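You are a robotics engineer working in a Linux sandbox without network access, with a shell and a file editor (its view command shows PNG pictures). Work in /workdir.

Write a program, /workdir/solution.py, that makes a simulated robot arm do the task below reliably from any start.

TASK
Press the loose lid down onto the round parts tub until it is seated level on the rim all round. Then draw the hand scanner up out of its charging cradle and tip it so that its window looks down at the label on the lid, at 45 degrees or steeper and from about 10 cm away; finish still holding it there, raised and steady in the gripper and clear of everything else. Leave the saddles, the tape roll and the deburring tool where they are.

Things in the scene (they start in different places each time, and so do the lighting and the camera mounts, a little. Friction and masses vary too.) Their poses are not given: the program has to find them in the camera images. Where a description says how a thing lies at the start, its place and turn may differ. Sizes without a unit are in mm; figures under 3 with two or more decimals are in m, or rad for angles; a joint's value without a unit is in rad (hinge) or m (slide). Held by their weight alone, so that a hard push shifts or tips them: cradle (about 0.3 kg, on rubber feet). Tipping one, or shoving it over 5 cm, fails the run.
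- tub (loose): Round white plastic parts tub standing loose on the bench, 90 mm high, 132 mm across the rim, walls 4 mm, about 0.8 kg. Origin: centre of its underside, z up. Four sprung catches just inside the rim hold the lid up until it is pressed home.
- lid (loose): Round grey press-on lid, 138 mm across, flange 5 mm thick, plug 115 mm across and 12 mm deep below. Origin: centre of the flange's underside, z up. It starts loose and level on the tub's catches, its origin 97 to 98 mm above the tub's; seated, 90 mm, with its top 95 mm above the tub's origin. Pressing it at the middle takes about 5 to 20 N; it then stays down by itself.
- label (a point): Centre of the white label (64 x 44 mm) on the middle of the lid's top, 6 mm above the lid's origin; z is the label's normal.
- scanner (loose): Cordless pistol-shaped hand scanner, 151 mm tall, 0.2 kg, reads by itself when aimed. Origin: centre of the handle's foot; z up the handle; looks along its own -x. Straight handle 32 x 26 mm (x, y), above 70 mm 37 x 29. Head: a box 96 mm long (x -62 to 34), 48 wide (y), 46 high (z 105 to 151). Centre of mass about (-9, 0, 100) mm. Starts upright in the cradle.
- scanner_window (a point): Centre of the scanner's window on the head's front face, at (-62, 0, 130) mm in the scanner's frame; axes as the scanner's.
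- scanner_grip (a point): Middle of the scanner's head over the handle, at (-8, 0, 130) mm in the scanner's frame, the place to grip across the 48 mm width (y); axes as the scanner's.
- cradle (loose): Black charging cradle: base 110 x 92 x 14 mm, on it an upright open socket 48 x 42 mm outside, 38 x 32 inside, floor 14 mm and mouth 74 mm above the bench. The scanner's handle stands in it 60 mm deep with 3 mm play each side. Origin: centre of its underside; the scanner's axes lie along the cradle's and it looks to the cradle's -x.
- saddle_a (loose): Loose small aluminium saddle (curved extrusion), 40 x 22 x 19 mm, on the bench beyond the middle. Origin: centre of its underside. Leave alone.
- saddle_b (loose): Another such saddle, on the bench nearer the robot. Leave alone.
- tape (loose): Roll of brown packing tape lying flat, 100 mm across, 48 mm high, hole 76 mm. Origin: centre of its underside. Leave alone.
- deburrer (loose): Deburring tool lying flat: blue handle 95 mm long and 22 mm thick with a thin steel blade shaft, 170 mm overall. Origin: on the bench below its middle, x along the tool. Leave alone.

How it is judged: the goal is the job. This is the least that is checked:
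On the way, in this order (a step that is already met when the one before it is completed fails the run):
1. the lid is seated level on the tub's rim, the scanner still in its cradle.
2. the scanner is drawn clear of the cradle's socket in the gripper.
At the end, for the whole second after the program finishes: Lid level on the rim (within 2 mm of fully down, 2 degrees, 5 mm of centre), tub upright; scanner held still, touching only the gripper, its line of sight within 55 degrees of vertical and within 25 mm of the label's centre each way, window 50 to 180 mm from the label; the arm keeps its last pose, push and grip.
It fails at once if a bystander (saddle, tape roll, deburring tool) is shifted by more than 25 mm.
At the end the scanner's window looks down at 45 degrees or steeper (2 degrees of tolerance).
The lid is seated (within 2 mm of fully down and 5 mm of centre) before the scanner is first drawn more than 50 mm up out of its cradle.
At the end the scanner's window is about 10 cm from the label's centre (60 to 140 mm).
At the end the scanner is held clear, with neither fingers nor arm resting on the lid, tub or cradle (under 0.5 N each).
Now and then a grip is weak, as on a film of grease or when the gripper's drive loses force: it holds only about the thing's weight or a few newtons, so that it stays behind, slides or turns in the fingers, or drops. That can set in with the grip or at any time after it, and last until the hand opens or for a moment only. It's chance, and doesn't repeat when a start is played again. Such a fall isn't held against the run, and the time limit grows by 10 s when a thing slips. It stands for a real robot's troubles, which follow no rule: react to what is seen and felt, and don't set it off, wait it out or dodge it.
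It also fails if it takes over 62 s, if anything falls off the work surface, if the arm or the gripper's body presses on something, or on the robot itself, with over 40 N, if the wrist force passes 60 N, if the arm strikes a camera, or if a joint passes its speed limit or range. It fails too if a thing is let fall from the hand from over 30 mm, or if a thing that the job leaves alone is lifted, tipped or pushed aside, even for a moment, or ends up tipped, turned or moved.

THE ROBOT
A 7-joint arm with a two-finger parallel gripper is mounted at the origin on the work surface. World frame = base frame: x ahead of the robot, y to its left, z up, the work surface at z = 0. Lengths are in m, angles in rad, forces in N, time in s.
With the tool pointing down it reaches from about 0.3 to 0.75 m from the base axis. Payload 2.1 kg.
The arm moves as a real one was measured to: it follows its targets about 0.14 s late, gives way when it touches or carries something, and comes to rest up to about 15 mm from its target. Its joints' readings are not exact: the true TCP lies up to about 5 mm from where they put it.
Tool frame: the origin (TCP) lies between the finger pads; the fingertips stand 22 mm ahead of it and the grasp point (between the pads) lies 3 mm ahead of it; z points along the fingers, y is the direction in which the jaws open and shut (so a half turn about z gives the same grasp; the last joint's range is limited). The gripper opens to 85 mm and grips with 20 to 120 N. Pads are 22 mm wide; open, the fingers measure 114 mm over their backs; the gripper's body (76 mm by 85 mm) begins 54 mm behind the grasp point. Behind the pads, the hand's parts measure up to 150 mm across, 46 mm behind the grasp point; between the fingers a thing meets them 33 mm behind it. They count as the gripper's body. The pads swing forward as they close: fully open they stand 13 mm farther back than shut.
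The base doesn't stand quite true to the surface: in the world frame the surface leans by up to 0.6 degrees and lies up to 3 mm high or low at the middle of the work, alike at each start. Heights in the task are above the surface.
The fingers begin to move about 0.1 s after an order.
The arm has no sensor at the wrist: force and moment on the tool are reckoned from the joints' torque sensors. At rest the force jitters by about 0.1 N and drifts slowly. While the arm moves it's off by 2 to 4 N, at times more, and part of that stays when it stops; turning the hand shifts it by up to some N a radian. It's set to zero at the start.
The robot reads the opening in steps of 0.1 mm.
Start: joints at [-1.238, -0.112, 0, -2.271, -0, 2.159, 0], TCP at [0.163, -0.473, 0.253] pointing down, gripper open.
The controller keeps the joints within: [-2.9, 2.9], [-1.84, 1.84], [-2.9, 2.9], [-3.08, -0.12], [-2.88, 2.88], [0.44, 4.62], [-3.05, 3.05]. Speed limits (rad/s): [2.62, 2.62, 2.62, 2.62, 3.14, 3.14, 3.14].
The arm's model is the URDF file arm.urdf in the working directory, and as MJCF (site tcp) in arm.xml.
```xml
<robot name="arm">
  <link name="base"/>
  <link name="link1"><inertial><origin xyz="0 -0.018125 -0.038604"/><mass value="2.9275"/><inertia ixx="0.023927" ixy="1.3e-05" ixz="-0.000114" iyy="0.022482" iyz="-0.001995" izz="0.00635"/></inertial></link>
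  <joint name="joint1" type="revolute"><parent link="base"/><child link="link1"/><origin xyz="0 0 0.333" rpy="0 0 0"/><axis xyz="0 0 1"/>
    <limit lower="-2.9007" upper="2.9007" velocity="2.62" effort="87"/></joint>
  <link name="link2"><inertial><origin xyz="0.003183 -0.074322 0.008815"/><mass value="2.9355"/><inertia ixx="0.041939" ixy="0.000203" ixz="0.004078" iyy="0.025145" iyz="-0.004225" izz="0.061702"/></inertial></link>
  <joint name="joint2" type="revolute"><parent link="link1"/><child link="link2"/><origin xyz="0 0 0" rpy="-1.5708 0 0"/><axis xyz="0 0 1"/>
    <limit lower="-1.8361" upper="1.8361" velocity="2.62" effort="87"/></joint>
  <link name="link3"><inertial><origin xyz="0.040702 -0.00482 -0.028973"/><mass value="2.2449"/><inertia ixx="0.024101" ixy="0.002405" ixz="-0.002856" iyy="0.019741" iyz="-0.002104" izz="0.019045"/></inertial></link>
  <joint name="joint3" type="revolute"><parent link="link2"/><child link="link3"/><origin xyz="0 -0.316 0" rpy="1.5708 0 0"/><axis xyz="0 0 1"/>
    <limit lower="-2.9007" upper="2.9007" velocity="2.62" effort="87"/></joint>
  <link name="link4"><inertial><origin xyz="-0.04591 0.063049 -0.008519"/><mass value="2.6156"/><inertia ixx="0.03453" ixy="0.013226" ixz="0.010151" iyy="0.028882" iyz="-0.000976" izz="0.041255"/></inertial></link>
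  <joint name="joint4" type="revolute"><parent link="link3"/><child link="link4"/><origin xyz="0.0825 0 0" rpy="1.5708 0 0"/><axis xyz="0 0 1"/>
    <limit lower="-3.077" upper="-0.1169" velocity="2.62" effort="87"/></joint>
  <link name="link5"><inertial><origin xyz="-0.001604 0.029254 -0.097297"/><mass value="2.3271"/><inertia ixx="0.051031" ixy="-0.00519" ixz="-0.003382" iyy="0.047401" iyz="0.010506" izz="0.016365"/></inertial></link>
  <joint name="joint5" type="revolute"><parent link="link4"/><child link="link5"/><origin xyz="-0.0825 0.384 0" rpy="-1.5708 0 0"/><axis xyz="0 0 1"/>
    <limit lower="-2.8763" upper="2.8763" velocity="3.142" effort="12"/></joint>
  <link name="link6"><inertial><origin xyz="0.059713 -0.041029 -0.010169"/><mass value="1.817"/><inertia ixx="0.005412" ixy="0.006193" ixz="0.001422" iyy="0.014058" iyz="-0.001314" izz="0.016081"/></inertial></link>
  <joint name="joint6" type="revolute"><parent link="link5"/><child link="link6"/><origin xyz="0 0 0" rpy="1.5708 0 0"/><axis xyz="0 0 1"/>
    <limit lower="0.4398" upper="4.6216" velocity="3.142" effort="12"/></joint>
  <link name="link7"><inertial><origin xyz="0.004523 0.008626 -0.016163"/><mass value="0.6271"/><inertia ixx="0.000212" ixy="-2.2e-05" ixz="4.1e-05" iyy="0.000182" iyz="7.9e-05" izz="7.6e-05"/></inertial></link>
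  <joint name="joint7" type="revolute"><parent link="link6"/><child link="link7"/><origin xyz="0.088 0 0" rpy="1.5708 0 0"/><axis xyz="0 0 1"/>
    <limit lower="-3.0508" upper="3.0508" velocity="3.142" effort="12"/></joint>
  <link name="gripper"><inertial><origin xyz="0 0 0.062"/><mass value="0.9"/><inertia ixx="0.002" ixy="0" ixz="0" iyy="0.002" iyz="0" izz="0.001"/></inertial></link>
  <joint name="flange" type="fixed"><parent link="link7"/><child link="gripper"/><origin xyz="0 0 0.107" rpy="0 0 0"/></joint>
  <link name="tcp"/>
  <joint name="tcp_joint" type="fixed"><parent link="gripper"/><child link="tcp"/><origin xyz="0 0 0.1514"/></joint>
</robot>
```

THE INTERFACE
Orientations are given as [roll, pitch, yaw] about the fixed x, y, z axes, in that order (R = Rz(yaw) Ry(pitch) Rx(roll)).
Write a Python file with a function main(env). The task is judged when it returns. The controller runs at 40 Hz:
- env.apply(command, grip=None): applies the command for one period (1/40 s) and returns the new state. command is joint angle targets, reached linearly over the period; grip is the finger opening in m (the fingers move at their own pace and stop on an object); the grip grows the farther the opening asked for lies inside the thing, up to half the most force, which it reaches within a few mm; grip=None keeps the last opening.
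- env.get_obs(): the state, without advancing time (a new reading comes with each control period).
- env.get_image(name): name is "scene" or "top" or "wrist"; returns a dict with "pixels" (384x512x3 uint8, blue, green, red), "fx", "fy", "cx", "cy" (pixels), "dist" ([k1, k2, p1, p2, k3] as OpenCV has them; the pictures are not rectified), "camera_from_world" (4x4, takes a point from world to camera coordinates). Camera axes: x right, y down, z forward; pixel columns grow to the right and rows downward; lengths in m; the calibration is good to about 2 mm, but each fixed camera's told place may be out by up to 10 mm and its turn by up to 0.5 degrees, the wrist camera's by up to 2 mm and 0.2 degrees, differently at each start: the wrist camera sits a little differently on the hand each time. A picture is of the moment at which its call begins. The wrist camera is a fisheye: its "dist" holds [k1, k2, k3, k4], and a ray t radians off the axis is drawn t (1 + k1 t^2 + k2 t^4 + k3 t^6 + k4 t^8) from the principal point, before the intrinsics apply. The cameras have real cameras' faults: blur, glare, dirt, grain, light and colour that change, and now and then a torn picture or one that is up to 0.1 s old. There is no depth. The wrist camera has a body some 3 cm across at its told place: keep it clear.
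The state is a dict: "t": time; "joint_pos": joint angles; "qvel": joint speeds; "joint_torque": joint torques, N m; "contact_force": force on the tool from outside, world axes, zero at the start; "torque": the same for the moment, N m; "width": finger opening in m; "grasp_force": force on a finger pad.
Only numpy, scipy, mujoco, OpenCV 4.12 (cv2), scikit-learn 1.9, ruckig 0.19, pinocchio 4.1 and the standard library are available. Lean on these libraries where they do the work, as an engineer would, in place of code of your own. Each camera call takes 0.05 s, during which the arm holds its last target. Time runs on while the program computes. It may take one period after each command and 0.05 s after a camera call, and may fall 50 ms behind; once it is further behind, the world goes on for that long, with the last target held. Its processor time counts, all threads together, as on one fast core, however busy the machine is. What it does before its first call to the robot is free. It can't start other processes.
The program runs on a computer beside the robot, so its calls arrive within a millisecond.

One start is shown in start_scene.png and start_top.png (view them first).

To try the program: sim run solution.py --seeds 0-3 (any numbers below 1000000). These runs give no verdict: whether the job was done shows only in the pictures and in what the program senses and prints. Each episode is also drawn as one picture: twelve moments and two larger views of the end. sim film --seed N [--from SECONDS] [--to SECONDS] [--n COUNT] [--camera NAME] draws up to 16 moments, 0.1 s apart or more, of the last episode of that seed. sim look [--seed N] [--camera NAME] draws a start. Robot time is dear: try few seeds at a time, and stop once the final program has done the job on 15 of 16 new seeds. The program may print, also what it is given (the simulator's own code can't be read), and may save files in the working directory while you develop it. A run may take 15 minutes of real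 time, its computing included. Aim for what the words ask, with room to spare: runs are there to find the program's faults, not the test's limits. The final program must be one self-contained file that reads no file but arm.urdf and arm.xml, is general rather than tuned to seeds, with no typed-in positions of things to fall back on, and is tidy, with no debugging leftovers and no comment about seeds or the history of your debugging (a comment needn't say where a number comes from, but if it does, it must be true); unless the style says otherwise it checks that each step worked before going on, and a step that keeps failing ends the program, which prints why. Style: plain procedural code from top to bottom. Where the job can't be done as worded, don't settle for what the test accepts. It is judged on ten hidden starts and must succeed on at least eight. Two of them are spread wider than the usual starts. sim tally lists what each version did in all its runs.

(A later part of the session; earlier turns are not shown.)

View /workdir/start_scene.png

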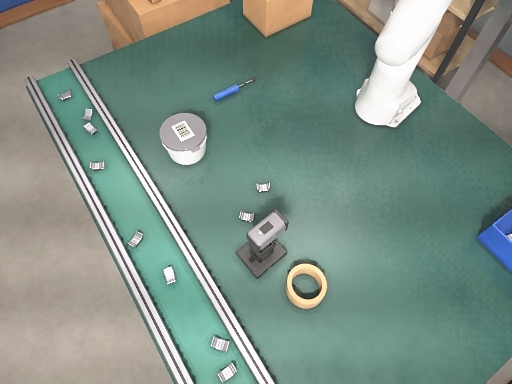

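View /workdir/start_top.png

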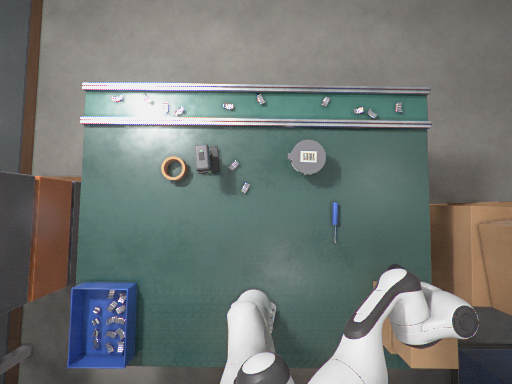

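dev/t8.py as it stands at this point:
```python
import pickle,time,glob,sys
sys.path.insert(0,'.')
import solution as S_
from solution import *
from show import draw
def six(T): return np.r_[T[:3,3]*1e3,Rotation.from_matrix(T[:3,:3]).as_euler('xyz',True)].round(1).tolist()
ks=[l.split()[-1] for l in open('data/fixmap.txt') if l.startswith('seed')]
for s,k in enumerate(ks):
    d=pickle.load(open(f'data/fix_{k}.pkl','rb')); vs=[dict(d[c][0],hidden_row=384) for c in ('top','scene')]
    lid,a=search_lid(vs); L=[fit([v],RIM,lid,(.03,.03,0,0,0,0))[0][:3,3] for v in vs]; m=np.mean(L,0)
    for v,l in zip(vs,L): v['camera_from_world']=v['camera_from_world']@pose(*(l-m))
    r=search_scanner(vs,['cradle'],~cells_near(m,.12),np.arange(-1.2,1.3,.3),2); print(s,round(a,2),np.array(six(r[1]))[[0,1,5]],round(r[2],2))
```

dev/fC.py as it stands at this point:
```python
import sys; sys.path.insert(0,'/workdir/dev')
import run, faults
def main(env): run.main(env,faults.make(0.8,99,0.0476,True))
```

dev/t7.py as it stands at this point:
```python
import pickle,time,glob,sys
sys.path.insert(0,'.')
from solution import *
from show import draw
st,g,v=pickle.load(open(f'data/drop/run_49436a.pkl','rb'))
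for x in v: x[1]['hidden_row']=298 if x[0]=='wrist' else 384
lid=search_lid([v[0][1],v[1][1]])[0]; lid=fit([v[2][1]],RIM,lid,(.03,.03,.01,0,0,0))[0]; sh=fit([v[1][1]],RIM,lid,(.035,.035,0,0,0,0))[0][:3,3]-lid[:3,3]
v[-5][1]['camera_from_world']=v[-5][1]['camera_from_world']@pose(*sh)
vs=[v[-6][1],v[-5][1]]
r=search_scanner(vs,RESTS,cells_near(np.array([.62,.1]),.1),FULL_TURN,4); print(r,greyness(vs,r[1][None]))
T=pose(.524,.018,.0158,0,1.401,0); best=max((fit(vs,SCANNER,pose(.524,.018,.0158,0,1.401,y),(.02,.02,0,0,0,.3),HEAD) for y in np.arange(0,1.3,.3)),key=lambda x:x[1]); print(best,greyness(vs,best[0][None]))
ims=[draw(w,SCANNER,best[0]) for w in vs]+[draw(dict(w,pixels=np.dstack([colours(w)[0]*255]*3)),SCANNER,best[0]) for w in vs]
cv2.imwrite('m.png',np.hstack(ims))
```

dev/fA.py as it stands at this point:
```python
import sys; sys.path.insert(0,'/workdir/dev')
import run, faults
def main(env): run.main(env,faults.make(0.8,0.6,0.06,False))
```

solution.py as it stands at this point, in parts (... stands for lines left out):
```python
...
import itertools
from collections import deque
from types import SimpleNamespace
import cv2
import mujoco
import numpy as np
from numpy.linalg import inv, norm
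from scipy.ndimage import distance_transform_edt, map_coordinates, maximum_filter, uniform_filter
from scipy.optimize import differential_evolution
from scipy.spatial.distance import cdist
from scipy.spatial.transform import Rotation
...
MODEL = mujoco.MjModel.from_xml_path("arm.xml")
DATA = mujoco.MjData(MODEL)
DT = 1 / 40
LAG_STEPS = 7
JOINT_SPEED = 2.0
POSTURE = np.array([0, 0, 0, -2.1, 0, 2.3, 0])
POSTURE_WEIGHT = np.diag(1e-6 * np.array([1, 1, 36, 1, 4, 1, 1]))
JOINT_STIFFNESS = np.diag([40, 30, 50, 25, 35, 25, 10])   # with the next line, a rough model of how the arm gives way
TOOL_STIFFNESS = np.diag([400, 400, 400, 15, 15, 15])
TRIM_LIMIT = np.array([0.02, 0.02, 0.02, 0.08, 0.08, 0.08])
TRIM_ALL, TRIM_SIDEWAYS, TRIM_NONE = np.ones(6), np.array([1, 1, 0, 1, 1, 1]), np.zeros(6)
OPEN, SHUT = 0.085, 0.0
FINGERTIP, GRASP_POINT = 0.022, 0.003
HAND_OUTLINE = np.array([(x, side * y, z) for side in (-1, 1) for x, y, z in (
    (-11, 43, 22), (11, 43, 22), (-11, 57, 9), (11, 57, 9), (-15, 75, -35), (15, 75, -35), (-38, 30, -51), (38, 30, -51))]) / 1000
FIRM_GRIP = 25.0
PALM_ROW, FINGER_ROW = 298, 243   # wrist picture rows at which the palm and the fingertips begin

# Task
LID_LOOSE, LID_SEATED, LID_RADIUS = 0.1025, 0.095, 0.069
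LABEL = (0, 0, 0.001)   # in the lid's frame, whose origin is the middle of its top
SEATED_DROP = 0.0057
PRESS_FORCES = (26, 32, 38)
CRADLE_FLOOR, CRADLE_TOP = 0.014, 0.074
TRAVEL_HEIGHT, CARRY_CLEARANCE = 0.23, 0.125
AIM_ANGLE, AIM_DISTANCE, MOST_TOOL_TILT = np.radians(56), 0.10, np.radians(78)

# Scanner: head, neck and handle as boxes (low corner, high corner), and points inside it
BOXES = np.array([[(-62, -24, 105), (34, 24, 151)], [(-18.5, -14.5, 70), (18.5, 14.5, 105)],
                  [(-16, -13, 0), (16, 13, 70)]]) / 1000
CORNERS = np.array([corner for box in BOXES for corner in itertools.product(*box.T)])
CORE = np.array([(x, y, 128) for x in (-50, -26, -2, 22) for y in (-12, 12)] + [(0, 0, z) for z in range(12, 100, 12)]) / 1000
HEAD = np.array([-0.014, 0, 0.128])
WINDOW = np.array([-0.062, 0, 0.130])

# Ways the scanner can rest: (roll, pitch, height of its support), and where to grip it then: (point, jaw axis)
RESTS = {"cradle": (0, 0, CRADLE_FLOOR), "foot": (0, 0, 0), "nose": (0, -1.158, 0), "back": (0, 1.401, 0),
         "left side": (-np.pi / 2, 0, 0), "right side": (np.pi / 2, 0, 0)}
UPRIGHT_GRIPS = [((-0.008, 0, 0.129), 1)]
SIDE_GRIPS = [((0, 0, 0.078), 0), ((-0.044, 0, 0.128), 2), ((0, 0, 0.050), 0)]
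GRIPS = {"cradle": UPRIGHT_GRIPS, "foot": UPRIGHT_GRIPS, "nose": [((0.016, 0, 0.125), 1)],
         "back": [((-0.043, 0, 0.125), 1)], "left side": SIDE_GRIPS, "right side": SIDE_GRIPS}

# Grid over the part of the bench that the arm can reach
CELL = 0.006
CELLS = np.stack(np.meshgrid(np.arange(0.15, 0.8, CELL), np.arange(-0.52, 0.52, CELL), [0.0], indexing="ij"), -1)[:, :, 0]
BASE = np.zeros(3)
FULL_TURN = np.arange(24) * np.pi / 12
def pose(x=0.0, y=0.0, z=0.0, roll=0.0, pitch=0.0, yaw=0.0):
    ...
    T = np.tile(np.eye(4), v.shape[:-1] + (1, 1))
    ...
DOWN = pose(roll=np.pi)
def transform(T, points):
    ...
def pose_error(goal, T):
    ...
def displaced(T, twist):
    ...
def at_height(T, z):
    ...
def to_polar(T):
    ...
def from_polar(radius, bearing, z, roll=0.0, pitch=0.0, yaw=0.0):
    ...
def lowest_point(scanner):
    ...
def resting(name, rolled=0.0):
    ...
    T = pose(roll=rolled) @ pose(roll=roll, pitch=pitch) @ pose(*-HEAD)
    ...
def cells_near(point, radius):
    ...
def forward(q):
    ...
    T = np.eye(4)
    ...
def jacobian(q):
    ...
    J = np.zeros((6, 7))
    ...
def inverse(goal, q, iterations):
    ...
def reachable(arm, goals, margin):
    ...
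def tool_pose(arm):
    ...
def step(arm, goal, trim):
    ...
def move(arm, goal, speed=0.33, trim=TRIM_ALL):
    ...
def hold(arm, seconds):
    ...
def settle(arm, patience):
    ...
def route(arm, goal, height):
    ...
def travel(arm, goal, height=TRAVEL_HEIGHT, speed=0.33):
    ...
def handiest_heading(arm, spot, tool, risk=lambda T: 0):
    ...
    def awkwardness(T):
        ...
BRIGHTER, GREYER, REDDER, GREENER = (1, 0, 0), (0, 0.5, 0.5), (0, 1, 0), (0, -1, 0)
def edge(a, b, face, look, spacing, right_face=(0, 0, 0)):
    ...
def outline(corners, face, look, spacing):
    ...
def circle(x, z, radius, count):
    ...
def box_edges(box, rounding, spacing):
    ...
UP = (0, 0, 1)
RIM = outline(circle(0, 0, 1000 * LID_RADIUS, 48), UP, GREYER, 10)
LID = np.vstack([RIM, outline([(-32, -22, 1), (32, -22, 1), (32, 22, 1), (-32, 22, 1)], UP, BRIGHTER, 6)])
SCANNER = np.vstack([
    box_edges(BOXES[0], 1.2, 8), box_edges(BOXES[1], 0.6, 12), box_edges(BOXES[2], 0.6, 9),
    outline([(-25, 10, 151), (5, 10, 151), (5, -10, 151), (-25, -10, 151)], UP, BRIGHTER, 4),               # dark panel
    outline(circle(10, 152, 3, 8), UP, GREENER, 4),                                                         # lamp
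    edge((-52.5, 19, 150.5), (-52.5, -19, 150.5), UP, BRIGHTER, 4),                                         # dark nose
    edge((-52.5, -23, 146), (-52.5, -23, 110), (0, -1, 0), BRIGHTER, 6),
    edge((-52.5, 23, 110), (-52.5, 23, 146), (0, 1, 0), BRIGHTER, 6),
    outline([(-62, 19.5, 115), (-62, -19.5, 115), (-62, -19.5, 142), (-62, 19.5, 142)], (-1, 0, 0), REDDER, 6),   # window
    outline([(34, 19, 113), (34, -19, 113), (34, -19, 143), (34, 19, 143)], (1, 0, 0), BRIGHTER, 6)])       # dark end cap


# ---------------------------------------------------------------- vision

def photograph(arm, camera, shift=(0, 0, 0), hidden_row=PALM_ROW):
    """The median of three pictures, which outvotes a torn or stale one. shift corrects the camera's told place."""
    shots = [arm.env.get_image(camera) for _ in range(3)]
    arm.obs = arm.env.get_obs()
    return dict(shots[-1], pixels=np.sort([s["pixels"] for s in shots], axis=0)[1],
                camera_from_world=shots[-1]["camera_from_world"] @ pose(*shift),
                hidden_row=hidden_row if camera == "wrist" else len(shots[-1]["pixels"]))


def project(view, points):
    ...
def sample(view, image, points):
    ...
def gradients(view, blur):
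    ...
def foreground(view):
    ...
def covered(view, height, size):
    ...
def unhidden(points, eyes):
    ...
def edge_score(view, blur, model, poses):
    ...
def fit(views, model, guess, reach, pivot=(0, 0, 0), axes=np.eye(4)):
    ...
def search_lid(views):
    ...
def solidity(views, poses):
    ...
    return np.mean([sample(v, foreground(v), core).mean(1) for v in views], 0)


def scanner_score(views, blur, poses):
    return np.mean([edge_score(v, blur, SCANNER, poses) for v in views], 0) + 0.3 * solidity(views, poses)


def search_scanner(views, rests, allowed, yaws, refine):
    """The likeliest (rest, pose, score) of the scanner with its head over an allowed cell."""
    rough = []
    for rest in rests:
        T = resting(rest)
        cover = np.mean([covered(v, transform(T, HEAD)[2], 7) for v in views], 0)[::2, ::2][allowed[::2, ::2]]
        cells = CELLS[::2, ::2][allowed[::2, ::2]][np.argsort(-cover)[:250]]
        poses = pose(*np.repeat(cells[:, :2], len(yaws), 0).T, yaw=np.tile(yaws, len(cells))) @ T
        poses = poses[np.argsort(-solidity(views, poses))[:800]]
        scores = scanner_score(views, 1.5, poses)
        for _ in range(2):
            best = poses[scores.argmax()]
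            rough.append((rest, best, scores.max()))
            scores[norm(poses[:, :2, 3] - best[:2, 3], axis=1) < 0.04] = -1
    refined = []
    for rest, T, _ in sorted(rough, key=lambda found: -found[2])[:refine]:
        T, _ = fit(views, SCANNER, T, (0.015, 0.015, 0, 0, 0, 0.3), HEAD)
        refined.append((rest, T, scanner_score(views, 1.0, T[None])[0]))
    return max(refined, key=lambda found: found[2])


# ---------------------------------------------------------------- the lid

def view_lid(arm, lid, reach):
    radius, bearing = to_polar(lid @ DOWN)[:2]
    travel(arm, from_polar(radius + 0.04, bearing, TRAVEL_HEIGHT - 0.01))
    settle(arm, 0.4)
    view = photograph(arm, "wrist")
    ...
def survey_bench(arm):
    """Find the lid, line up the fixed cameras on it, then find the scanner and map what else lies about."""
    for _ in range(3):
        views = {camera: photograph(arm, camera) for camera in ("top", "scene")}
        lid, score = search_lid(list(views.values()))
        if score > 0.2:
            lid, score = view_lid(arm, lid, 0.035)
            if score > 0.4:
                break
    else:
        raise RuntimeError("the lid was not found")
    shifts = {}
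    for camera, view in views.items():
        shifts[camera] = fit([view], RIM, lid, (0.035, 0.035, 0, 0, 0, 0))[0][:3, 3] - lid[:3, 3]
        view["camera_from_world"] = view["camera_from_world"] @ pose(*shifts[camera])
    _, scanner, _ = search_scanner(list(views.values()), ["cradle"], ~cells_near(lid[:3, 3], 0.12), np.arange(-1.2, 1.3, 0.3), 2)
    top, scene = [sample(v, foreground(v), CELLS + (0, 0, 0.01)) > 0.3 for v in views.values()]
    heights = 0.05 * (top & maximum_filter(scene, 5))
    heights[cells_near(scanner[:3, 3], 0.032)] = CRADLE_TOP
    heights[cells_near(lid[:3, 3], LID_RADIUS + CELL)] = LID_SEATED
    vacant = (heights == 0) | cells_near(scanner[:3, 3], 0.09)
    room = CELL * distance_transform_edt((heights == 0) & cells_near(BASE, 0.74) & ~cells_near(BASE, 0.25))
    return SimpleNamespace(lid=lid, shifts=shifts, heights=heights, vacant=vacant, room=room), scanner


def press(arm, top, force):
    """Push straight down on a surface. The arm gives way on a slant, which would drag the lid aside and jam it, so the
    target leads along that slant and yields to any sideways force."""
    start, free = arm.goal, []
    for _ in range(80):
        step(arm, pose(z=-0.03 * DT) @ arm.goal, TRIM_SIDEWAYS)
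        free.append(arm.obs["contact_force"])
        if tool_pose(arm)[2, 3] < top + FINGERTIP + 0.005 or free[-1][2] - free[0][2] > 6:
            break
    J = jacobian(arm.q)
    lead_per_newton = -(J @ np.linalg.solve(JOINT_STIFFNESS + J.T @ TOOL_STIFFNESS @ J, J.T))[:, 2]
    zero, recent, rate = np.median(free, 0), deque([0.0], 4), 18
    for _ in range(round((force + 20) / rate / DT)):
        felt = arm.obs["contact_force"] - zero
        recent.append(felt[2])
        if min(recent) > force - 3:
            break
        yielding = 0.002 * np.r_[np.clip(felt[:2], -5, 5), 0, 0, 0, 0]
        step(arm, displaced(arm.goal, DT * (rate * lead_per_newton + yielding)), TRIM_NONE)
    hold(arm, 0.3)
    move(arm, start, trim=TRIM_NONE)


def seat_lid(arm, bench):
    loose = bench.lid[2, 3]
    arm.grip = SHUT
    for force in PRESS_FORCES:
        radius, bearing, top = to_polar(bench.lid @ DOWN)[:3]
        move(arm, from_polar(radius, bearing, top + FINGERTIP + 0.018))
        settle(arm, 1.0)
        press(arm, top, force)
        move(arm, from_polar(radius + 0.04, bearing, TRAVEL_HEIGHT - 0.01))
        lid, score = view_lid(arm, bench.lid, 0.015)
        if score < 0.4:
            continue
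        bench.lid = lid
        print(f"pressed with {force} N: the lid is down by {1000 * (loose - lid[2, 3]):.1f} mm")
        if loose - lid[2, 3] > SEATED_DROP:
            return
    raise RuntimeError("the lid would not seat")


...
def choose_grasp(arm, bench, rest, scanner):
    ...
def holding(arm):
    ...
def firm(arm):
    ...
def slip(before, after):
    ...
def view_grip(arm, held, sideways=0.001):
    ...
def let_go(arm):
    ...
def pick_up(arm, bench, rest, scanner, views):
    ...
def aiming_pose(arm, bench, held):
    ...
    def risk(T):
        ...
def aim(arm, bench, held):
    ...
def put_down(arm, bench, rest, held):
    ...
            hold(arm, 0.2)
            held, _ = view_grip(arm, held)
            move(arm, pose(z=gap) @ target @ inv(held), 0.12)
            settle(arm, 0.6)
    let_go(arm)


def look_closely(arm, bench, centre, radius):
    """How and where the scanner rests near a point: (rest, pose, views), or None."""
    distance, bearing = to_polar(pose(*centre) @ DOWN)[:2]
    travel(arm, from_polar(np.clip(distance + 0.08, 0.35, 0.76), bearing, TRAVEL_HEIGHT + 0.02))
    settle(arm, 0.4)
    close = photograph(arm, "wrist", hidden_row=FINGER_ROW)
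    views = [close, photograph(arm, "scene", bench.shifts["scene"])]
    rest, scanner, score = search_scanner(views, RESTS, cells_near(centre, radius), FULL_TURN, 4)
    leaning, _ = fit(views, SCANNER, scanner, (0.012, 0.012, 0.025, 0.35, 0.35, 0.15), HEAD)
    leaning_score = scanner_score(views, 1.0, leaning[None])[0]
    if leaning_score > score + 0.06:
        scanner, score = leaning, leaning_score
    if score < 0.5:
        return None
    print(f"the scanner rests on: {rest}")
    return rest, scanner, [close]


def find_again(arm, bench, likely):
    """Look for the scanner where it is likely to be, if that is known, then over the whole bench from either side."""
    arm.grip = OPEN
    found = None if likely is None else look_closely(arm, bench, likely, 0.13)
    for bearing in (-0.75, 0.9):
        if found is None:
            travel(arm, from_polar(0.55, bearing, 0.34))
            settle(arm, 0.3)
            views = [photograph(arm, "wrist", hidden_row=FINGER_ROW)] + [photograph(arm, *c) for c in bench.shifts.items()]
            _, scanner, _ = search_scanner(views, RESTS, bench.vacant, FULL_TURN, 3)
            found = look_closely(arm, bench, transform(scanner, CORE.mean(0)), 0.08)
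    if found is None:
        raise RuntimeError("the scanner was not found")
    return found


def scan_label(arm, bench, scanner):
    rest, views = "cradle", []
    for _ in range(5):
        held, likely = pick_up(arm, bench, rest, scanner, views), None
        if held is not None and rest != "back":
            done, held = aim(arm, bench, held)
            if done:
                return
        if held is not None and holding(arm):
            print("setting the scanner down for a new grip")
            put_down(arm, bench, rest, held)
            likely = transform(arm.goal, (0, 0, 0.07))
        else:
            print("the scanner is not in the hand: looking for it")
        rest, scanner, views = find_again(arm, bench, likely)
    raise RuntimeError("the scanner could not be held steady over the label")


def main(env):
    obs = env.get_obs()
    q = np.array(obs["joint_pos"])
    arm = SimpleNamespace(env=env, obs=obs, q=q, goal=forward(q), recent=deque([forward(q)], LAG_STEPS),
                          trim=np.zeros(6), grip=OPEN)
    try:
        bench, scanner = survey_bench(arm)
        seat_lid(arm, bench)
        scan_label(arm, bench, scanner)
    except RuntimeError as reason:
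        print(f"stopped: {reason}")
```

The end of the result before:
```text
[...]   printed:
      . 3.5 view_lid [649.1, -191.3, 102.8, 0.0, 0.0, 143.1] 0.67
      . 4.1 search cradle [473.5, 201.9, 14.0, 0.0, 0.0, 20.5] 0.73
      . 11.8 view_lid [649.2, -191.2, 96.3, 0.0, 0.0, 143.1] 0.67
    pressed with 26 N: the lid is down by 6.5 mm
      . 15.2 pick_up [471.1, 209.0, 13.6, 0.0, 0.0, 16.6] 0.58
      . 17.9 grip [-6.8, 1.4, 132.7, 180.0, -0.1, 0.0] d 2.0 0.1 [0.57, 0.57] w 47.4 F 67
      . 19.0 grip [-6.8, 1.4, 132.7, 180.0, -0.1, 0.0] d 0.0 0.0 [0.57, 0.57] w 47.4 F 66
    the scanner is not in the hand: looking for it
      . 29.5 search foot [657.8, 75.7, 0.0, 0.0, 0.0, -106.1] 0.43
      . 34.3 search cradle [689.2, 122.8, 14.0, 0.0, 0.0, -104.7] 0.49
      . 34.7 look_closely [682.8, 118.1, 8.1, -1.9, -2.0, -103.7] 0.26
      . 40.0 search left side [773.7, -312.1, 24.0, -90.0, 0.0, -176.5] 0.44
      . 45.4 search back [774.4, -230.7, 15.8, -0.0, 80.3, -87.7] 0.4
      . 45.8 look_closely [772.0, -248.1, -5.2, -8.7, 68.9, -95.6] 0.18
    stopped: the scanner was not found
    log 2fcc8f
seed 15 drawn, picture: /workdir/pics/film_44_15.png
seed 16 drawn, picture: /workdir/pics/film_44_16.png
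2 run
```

```bash
cd /workdir; cp data/run_50a81f.pkl data/drop/b_50a81f.pkl; cp data/run_2fcc8f.pkl data/drop/b_2fcc8f.pkl; python - <<'E'
import pickle,cv2,glob,numpy as np
from solution import forward
st,g,v,f=pickle.load(open(f'data/drop/b_2fcc8f.pkl','rb'))
a=np.hstack([v[i][1]['pixels'] for i in (7,8,9,10)])
st,g,v,f=pickle.load(open(f'data/drop/b_50a81f.pkl','rb'))
cv2.imwrite('m.png',np.vstack([a,np.hstack([v[i][1]['pixels'] for i in (9,10,12,14)])]))
for p in glob.glob('data/run_*.pkl'):
    d=pickle.load(open(p,'rb'))
    if len(d)<4: continue
    st,g,v,f=d; L=[x[3][0][2,3] for x in f if x[0]=='view_lid']
    idx=[i for i,s in enumerate(st) if s[1]==0 and g[i][2,3]<.135 and s[2]['t']<13]
    F=np.array([st[i][2]['contact_force'][2] for i in idx]); F-=np.median(F[:12]); Z=np.array([forward(st[i][2]['joint_pos'])[2,3] for i in idx])
    print(p,'%.1f'%((L[1]-L[3])*1e3),'touch %.1f'%((Z[np.argmax(F>4)]-Z.min())*1e3),'%.1f'%((Z.min()-.022-L[3])*1e3))
E
```

View /workdir/m.png

```text
data/run_a62c62.pkl 6.5 touch 7.2 0.7
data/run_62ff27.pkl 6.6 touch 7.2 0.7
data/run_8aeb47.pkl 6.9 touch 7.4 -0.0
data/run_2fcc8f.pkl 6.5 touch 7.4 -1.8
data/run_997660.pkl 6.9 touch 7.1 -1.1
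data/run_50a81f.pkl 6.4 touch 7.2 -1.5
data/run_f6c132.pkl 7.2 touch 7.3 0.2
```

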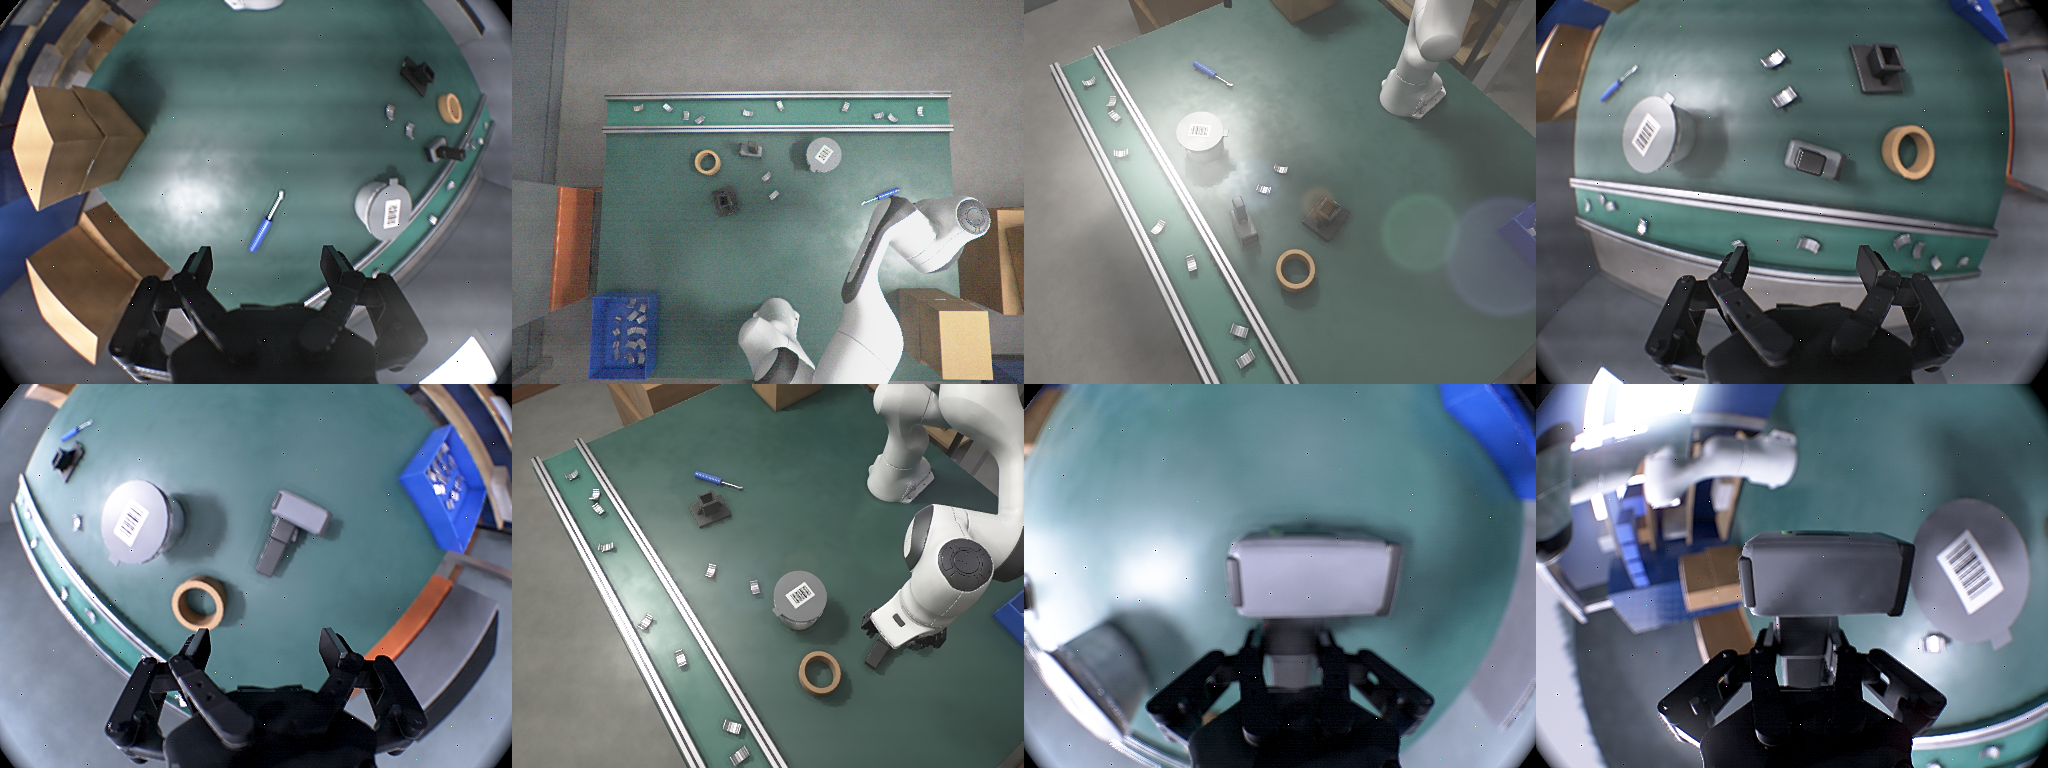

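```bash
cd /workdir; python - <<'E'
s=open('solution.py').read()
def rep(a,b):
    global s
    assert a in s,a
    s=s.replace(a,b)
rep('''"left side": (-np.pi / 2, 0, 0), "right side": (np.pi / 2, 0, 0)}''','''"left side": (-np.pi / 2, 0, 0), "right side": (np.pi / 2, 0, 0), "top": (np.pi, 0, 0)}''')
rep('''"left side": SIDE_GRIPS, "right side": SIDE_GRIPS}''','''"left side": SIDE_GRIPS, "right side": SIDE_GRIPS,
         "top": [((0, 0, 0.022), 1)]}''')
a=s.index("def search_scanner"); b=s.index("# ---------------------------------------------------------------- the lid")
s=s[:a]+'''def search_scanner(views, rests, allowed, yaws, tries):
    """The likeliest (rest, pose, score) of the scanner with its head over an allowed cell. For each way of resting,
    the best few distinct poses on a coarse grid are refined."""
    found = []
    for rest in rests:
        T = resting(rest)
        cover = np.mean([covered(v, transform(T, HEAD)[2], 7) for v in views], 0)[::2, ::2][allowed[::2, ::2]]
        cells = CELLS[::2, ::2][allowed[::2, ::2]][np.argsort(-cover)[:250]]
        poses = pose(*np.repeat(cells[:, :2], len(yaws), 0).T, yaw=np.tile(yaws, len(cells))) @ T
        poses = poses[np.argsort(-solidity(views, poses))[:500]]
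        scores = scanner_score(views, 2.0, poses)
        for _ in range(tries):
            rough = poses[scores.argmax()]
            scores[norm(poses[:, :2, 3] - rough[:2, 3], axis=1) < 0.04] = -1
            T, _ = fit(views, SCANNER, rough, (0.02, 0.02, 0, 0, 0, 0.35), HEAD)
            found.append((rest, T, scanner_score(views, 1.0, T[None])[0]))
    return max(found, key=lambda candidate: candidate[2])


def newcomer(before, after):
    """Where on the bench all the fixed cameras show something that was not there before, or None."""
    share = 1
    for old, new in zip(before, after):
        was, now = [sample(v, foreground(v), CELLS + (0, 0, 0.03)) > 0.3 for v in (old, new)]
        share = share * uniform_filter(1.0 * (now & ~maximum_filter(was, 3)), 13)
    return CELLS.reshape(-1, 3)[share.argmax()] if share.max() > 0.03 else None


'''+s[b:]
rep("np.arange(-1.2, 1.3, 0.3), 2)","np.arange(-1.2, 1.3, 0.3), 3)")
rep("    vacant = (heights == 0) | cells_near(scanner[:3, 3], 0.09)\n","")
rep("SimpleNamespace(lid=lid, shifts=shifts, heights=heights, vacant=vacant, room=room), scanner","SimpleNamespace(lid=lid, cradle=scanner, views=list(views.values()), shifts=shifts, heights=heights, room=room)")
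rep("bench, scanner = survey_bench(arm)","bench = survey_bench(arm)"); rep("        scan_label(arm, bench, scanner)","        scan_label(arm, bench)")
rep('''def scan_label(arm, bench, scanner):
    rest, views = "cradle", []''','''def scan_label(arm, bench):
    rest, scanner, views = "cradle", bench.cradle, []''')
rep("def look_closely(arm, bench, centre, radius):","def look_closely(arm, bench, centre, radius, fixed_views=()):")
rep('''    views = [close, photograph(arm, "scene", bench.shifts["scene"])]
    rest, scanner, score = search_scanner(views, RESTS, cells_near(centre, radius), FULL_TURN, 4)''','''    views = [close, *(fixed_views or [photograph(arm, "scene", bench.shifts["scene"])])]
    rests = [rest for rest in RESTS if rest != "cradle" or norm((bench.cradle[:3, 3] - centre)[:2]) < radius]
    rest, scanner, score = search_scanner(views, rests, cells_near(centre, radius), FULL_TURN, 1)''')
a=s.index("def find_again"); b=s.index("    if found is None:\n        raise")
s=s[:a]+'''def find_again(arm, bench, likely):
    """Look for the scanner where it is likely to be, if that is known. Otherwise swing the arm aside and see what has
    changed on the bench; if nothing has, the scanner should be in its cradle."""
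    arm.grip = OPEN
    found = None if likely is None else look_closely(arm, bench, likely, 0.13)
    for bearing in (-0.75, 1.1):
        if found is None:
            travel(arm, from_polar(0.5, bearing, 0.3))
            hold(arm, 0.2)
            views = [photograph(arm, camera, shift) for camera, shift in bench.shifts.items()]
            spot = newcomer(bench.views, views)
            found = look_closely(arm, bench, bench.cradle[:3, 3] if spot is None else spot, 0.1, views[1:])
'''+s[b:]
rep("fixed_views=()","scene=None"); rep("[close, *(fixed_views or [photograph(arm, \"scene\", bench.shifts[\"scene\"])])]","[close, scene or photograph(arm, \"scene\", bench.shifts[\"scene\"])]"); rep("0.1, views[1:])","0.1, views[1])")
# lid: felt travel
rep('''target leads along that slant and yields to any sideways force."""''','''target leads along that slant and yields to any sideways force. Returns the tool's heights while it pressed."""''')
rep("zero, recent, rate = np.median(free, 0), deque([0.0], 4), 18","zero, recent, heights, rate = np.median(free, 0), deque([0.0], 4), [], 18")
rep("        recent.append(felt[2])\n","        recent.append(felt[2])\n        if felt[2] > 4:\n            heights.append(tool_pose(arm)[2, 3])\n")
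rep("    move(arm, start, trim=TRIM_NONE)\n","    move(arm, start, trim=TRIM_NONE)\n    return heights\n")
rep("    loose = bench.lid[2, 3]\n",'    """Press until the lid has both been felt and been seen to go down by the height of the catches."""\n    loose, heights = bench.lid[2, 3], []\n')
rep("        press(arm, top, force)","        heights += press(arm, top, force)")
rep('''        if score < 0.4:
            continue
        bench.lid = lid
        print(f"pressed with {force} N: the lid is down by {1000 * (loose - lid[2, 3]):.1f} mm")
        if loose - lid[2, 3] > SEATED_DROP:''','''        if score < 0.4 or not heights:
            continue
        bench.lid = lid
        seen, felt = loose - lid[2, 3], np.ptp(heights)
        print(f"pressed with {force} N: the lid went down {1000 * seen:.1f} mm as seen, {1000 * felt:.1f} mm as felt")
        if seen > SEATED_DROP or (felt > SEATED_DROP and seen > SEATED_DROP - 0.001):''')
rep("Press until the lid has both been felt and been seen to go down by the height of the catches.","Press until the lid is seen to stay down by the height of the catches; the travel felt settles a close call.")
rep("SEATED_DROP = 0.0057","SEATED_DROP = 0.006")
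open('solution.py','w').write(s)
E
cat > dev/t9.py <<'E'
import pickle,time,glob,sys
sys.path.insert(0,'.')
from solution import *
def six(T): return np.r_[T[:3,3]*1e3,Rotation.from_matrix(T[:3,:3]).as_euler('xyz',True)].round(0).tolist()
for f in ['run_a62c62','run_997660','run_50a81f','run_2fcc8f','b_2fcc8f','run_976356','run_49436a','run_a319b9']:
    d=pickle.load(open(f'data/drop/{f}.pkl','rb')); v=d[2]
    if len(d)==3:
        for x in v: x[1]['hidden_row']=298 if x[0]=='wrist' else 384
    fx=[v[0][1],v[1][1]]
    lid=search_lid(fx)[0]; lid=fit([v[2][1]],RIM,lid,(.03,.03,.01,0,0,0))[0]
    for w in fx: w['camera_from_world']=w['camera_from_world']@pose(*(fit([w],RIM,lid,(.035,.035,0,0,0,0))[0][:3,3]-lid[:3,3]))
    ids=(8,9,10) if len(d)==4 else (-4,-5,-6)
    new=[dict(v[i][1],camera_from_world=w['camera_from_world']) for i,w in zip(ids,fx)]
    p=newcomer(fx,new); print(f,p)
    if p is None: continue
    t=time.time(); r=search_scanner([v[ids[2]][1],new[1]],list(RESTS)[1:],cells_near(p,.1),FULL_TURN,1); print('   ',r[0],six(r[1]),round(r[2],2),round(time.time()-t,1))
E
python dev/t9.py; python dev/t8.py
```

```text
run_a62c62 [0.426 0.044 0.   ]
    right side [532.0, 4.0, 24.0, 90.0, 0.0, -102.0] 0.72 1.7
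run_997660 [0.714 0.098 0.   ]
    right side [831.0, 139.0, 24.0, 90.0, 0.0, -67.0] 0.68 1.7
run_50a81f [ 0.708 -0.076  0.   ]
    left side [783.0, 102.0, 24.0, -90.0, 0.0, 168.0] 0.54 1.7
run_2fcc8f None
b_2fcc8f [0.684 0.11  0.   ]
    top [678.0, 87.0, 151.0, -180.0, 0.0, -98.0] 0.68 1.7
run_976356 [ 0.27  -0.142  0.   ]
    nose [229.0, -37.0, 15.0, 0.0, -66.0, 120.0] 0.74 1.9
run_49436a [0.624 0.032 0.   ]
    back [524.0, 19.0, 16.0, -0.0, 80.0, 13.0] 0.67 1.9
run_a319b9 [0.57 0.26 0.  ]
    left side [468.0, 204.0, 24.0, -90.0, 0.0, -67.0] 0.77 1.9
0 0.51 [ 529.  -209.8   13.6] 0.77
1 0.5 [457.9 154.1   1.4] 0.74
2 0.51 [ 615.  -173.1  -19.4] 0.79
3 0.57 [540.8 219.5 -17.9] 0.73
4 0.51 [ 505.  -232.5  -18.1] 0.61
5 0.53 [441.5 286.9 -24.7] 0.67
6 0.54 [ 638.8 -154.7   -7.7] 0.72
7 0.5 [445.1 252.1  16.1] 0.7
8 0.52 [ 565.6 -176.1   -9.4] 0.67
9 0.55 [608.3 172.5  23.9] 0.8
10 0.54 [ 487.5 -282.    21.1] 0.75
11 0.46 [ 569.6 -147.6  -18.7] 0.71
12 0.48 [494.1 232.3 -20.1] 0.7
13 0.52 [661.4 212.6 -22.5] 0.7
14 0.5 [484.5 208.7  15.4] 0.75
15 0.53 [ 547.4 -236.1    9.2] 0.61
16 0.39 [469.6 213.   20.5] 0.72
17 0.49 [ 595.9 -192.     9.1] 0.77
18 0.54 [467.5 164.    6.4] 0.75
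19 0.5 [605.8 229.6   1.6] 0.74
```

```bash
cd /workdir; python - <<'E'
s=open('solution.py').read()
s=s.replace("""            T, _ = fit(views, SCANNER, rough, (0.02, 0.02, 0, 0, 0, 0.35), HEAD)
            found.append((rest, T, scanner_score(views, 1.0, T[None])[0]))""","""            fine, _ = fit(views, SCANNER, rough, (0.02, 0.02, 0, 0, 0, 0.35), HEAD)
            found.append((rest, fine, scanner_score(views, 1.0, fine[None])[0]))""")
open('solution.py','w').write(s)
E
sed -i 's/0.0476/0.04792/' dev/fC.py dev/fD.py; sed -i 's/0.8,0.6,0.06/0.5,0.4,0.052/' dev/fA.py
F='grep -v -e view_lid -e drawn -e printed'
sim run dev/fC.py --seeds 17,18 | $F; sim run dev/fA.py --seeds 19,20 | $F
```

```text
seed 17: ran (25.99 s, 2.14 s of it while the program computed)
  peaks (forces smoothed over 0.04 s; joint_speed as a share of its limit): {'wrist_N': 25.43, 'joint_speed': 0.64}
      . 5.1 search cradle [598.1, -199.0, 14.0, 0.0, 0.0, 8.6] 0.77
    pressed with 26 N: the lid went down 7.6 mm as seen, 7.0 mm as felt
      . 15.8 pick_up [598.0, -201.0, 14.4, 0.0, 0.0, 3.2] 0.62
      . 18.9 grip [-8.4, 1.9, 132.4, 180.0, 0.3, 0.0] d 2.0 0.3 [0.55, 0.55] w 47.7 F 61
      . 20.0 grip [-8.4, 1.9, 132.4, 180.0, 0.3, 0.0] d 0.0 0.0 [0.55, 0.55] w 47.7 F 61
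      . 24.6 grip [-8.4, 1.9, 132.4, 180.0, 0.3, 0.0] d 0.0 0.0 [0.52, 0.52] w 48.0 F 38
      . 24.7 aim [533.8, 182.2, 95.4, 0.0, 0.0, 4.7] 0.48
    aimed: 56 degrees down, 100 mm from the label, 3 mm off its centre
    log 6033ae
seed 18: ran (25.07 s, 1.95 s of it while the program computed)
  peaks (forces smoothed over 0.04 s; joint_speed as a share of its limit): {'wrist_N': 25.45, 'joint_speed': 0.64}
      . 4.5 search cradle [464.7, 154.0, 14.0, 0.0, 0.0, 6.4] 0.75
    pressed with 26 N: the lid went down 7.7 mm as seen, 7.4 mm as felt
      . 15.0 pick_up [462.9, 157.0, 14.9, 0.0, 0.0, 2.2] 0.61
      . 17.7 grip [-7.6, 1.2, 134.9, 180.0, -0.7, 0.0] d 3.2 0.7 [0.6, 0.6] w 47.6 F 62
      . 18.8 grip [-7.6, 1.2, 134.9, 180.0, -0.7, 0.0] d 0.0 0.0 [0.6, 0.6] w 47.6 F 62
      . 23.8 grip [-7.6, 1.2, 134.9, 180.0, -0.7, 0.0] d 0.0 0.0 [0.48, 0.48] w 48.0 F 27
      . 23.8 aim [487.3, -115.6, 96.2, 0.0, 0.0, 44.6] 0.52
    aimed: 56 degrees down, 97 mm from the label, 3 mm off its centre
    log 8b4838
2 run
seed 19: ran (55.77 s, 4.49 s of it while the program computed)
  peaks (forces smoothed over 0.04 s; joint_speed as a share of its limit): {'wrist_N': 26.82, 'joint_speed': 0.64}
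      . 4.4 search cradle [605.8, 217.3, 14.0, 0.0, 0.0, 0.3] 0.74
    pressed with 26 N: the lid went down 6.5 mm as seen, 7.3 mm as felt
      . 15.0 pick_up [607.7, 220.2, 13.6, 0.0, 0.0, 1.3] 0.59
      . 18.2 grip [-6.9, 2.3, 132.5, 180.0, -1.4, 0.0] d 2.6 1.4 [0.55, 0.55] w 47.4 F 63
      . 19.2 grip [-6.9, 2.3, 132.5, 180.0, -1.4, 0.0] d 0.0 0.0 [0.55, 0.55] w 47.4 F 63
    the scanner is not in the hand: looking for it
      . 33.3 search left side [582.1, 254.6, 24.0, -90.0, 0.0, 14.3] 0.67
      . 33.6 look_closely [583.4, 255.7, 14.9, -83.2, -1.9, 14.3] 0.4
    the scanner rests on: left side
      . 38.2 pick_up [579.9, 255.6, 28.0, -90.0, 0.0, 13.9] 0.39
    the grip is weak (20 N, slid 0 mm): taking hold again
      . 44.4 pick_up [578.2, 255.6, 29.4, -90.0, 0.0, 12.9] 0.43
      . 47.5 grip [3.1, -6.4, 77.1, -0.0, 89.4, 90.0] d 4.0 0.6 [0.3, 0.3] w 36.1 F 60
      . 48.5 grip [3.1, -6.4, 77.1, -0.0, 89.4, 90.0] d 0.0 0.0 [0.31, 0.31] w 36.1 F 60
      . 54.4 grip [3.1, -6.4, 77.1, -0.0, 89.4, 90.0] d 0.0 0.0 [0.37, 0.38] w 36.1 F 60
      . 54.4 aim [595.2, -172.8, 93.4, 0.0, 0.0, -140.9] 0.67
    aimed: 56 degrees down, 101 mm from the label, 2 mm off its centre
    log f50150
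seed 20: ran (46.36 s, 4.76 s of it while the program computed)
  peaks (forces smoothed over 0.04 s; joint_speed as a share of its limit): {'wrist_N': 25.49, 'joint_speed': 0.64}
      . 4.2 search cradle [591.4, 94.6, 14.0, 0.0, 0.0, 24.8] 0.68
    pressed with 26 N: the lid went down 7.4 mm as seen, 7.3 mm as felt
      . 14.7 pick_up [590.4, 96.3, 13.8, 0.0, 0.0, 22.6] 0.62
      . 17.8 grip [-9.3, 1.2, 132.8, 180.0, 0.4, 0.0] d 1.9 0.4 [0.57, 0.57] w 47.7 F 62
      . 18.8 grip [-9.3, 1.2, 132.8, 180.0, 0.4, 0.0] d 0.0 0.0 [0.58, 0.58] w 47.7 F 61
    the scanner is not in the hand: looking for it
      . 31.2 search right side [666.8, -24.0, 24.0, 90.0, 0.0, -36.9] 0.73
      . 31.5 look_closely [664.8, -26.4, 6.6, 80.2, -2.6, -35.7] 0.47
    the scanner rests on: right side
      . 35.1 pick_up [666.6, -24.7, 26.0, 90.0, 0.0, -36.7] 0.43
      . 38.5 grip [1.5, 7.6, 76.6, -180.0, 85.4, 90.0] d 4.2 4.6 [0.38, 0.38] w 36.1 F 60
      . 39.6 grip [1.5, 7.6, 76.6, -180.0, 85.4, 90.0] d 0.0 0.0 [0.31, 0.31] w 36.1 F 60
      . 45.0 grip [2.5, 9.1, 77.8, -180.0, 85.7, 90.0] d 2.2 0.2 [0.31, 0.31] w 36.1 F 60
      . 45.0 aim [456.0, -205.3, 96.3, 0.0, 0.0, 15.7] 0.66
    aimed: 56 degrees down, 96 mm from the label, 3 mm off its centre
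    log 58cd0e
2 run
```

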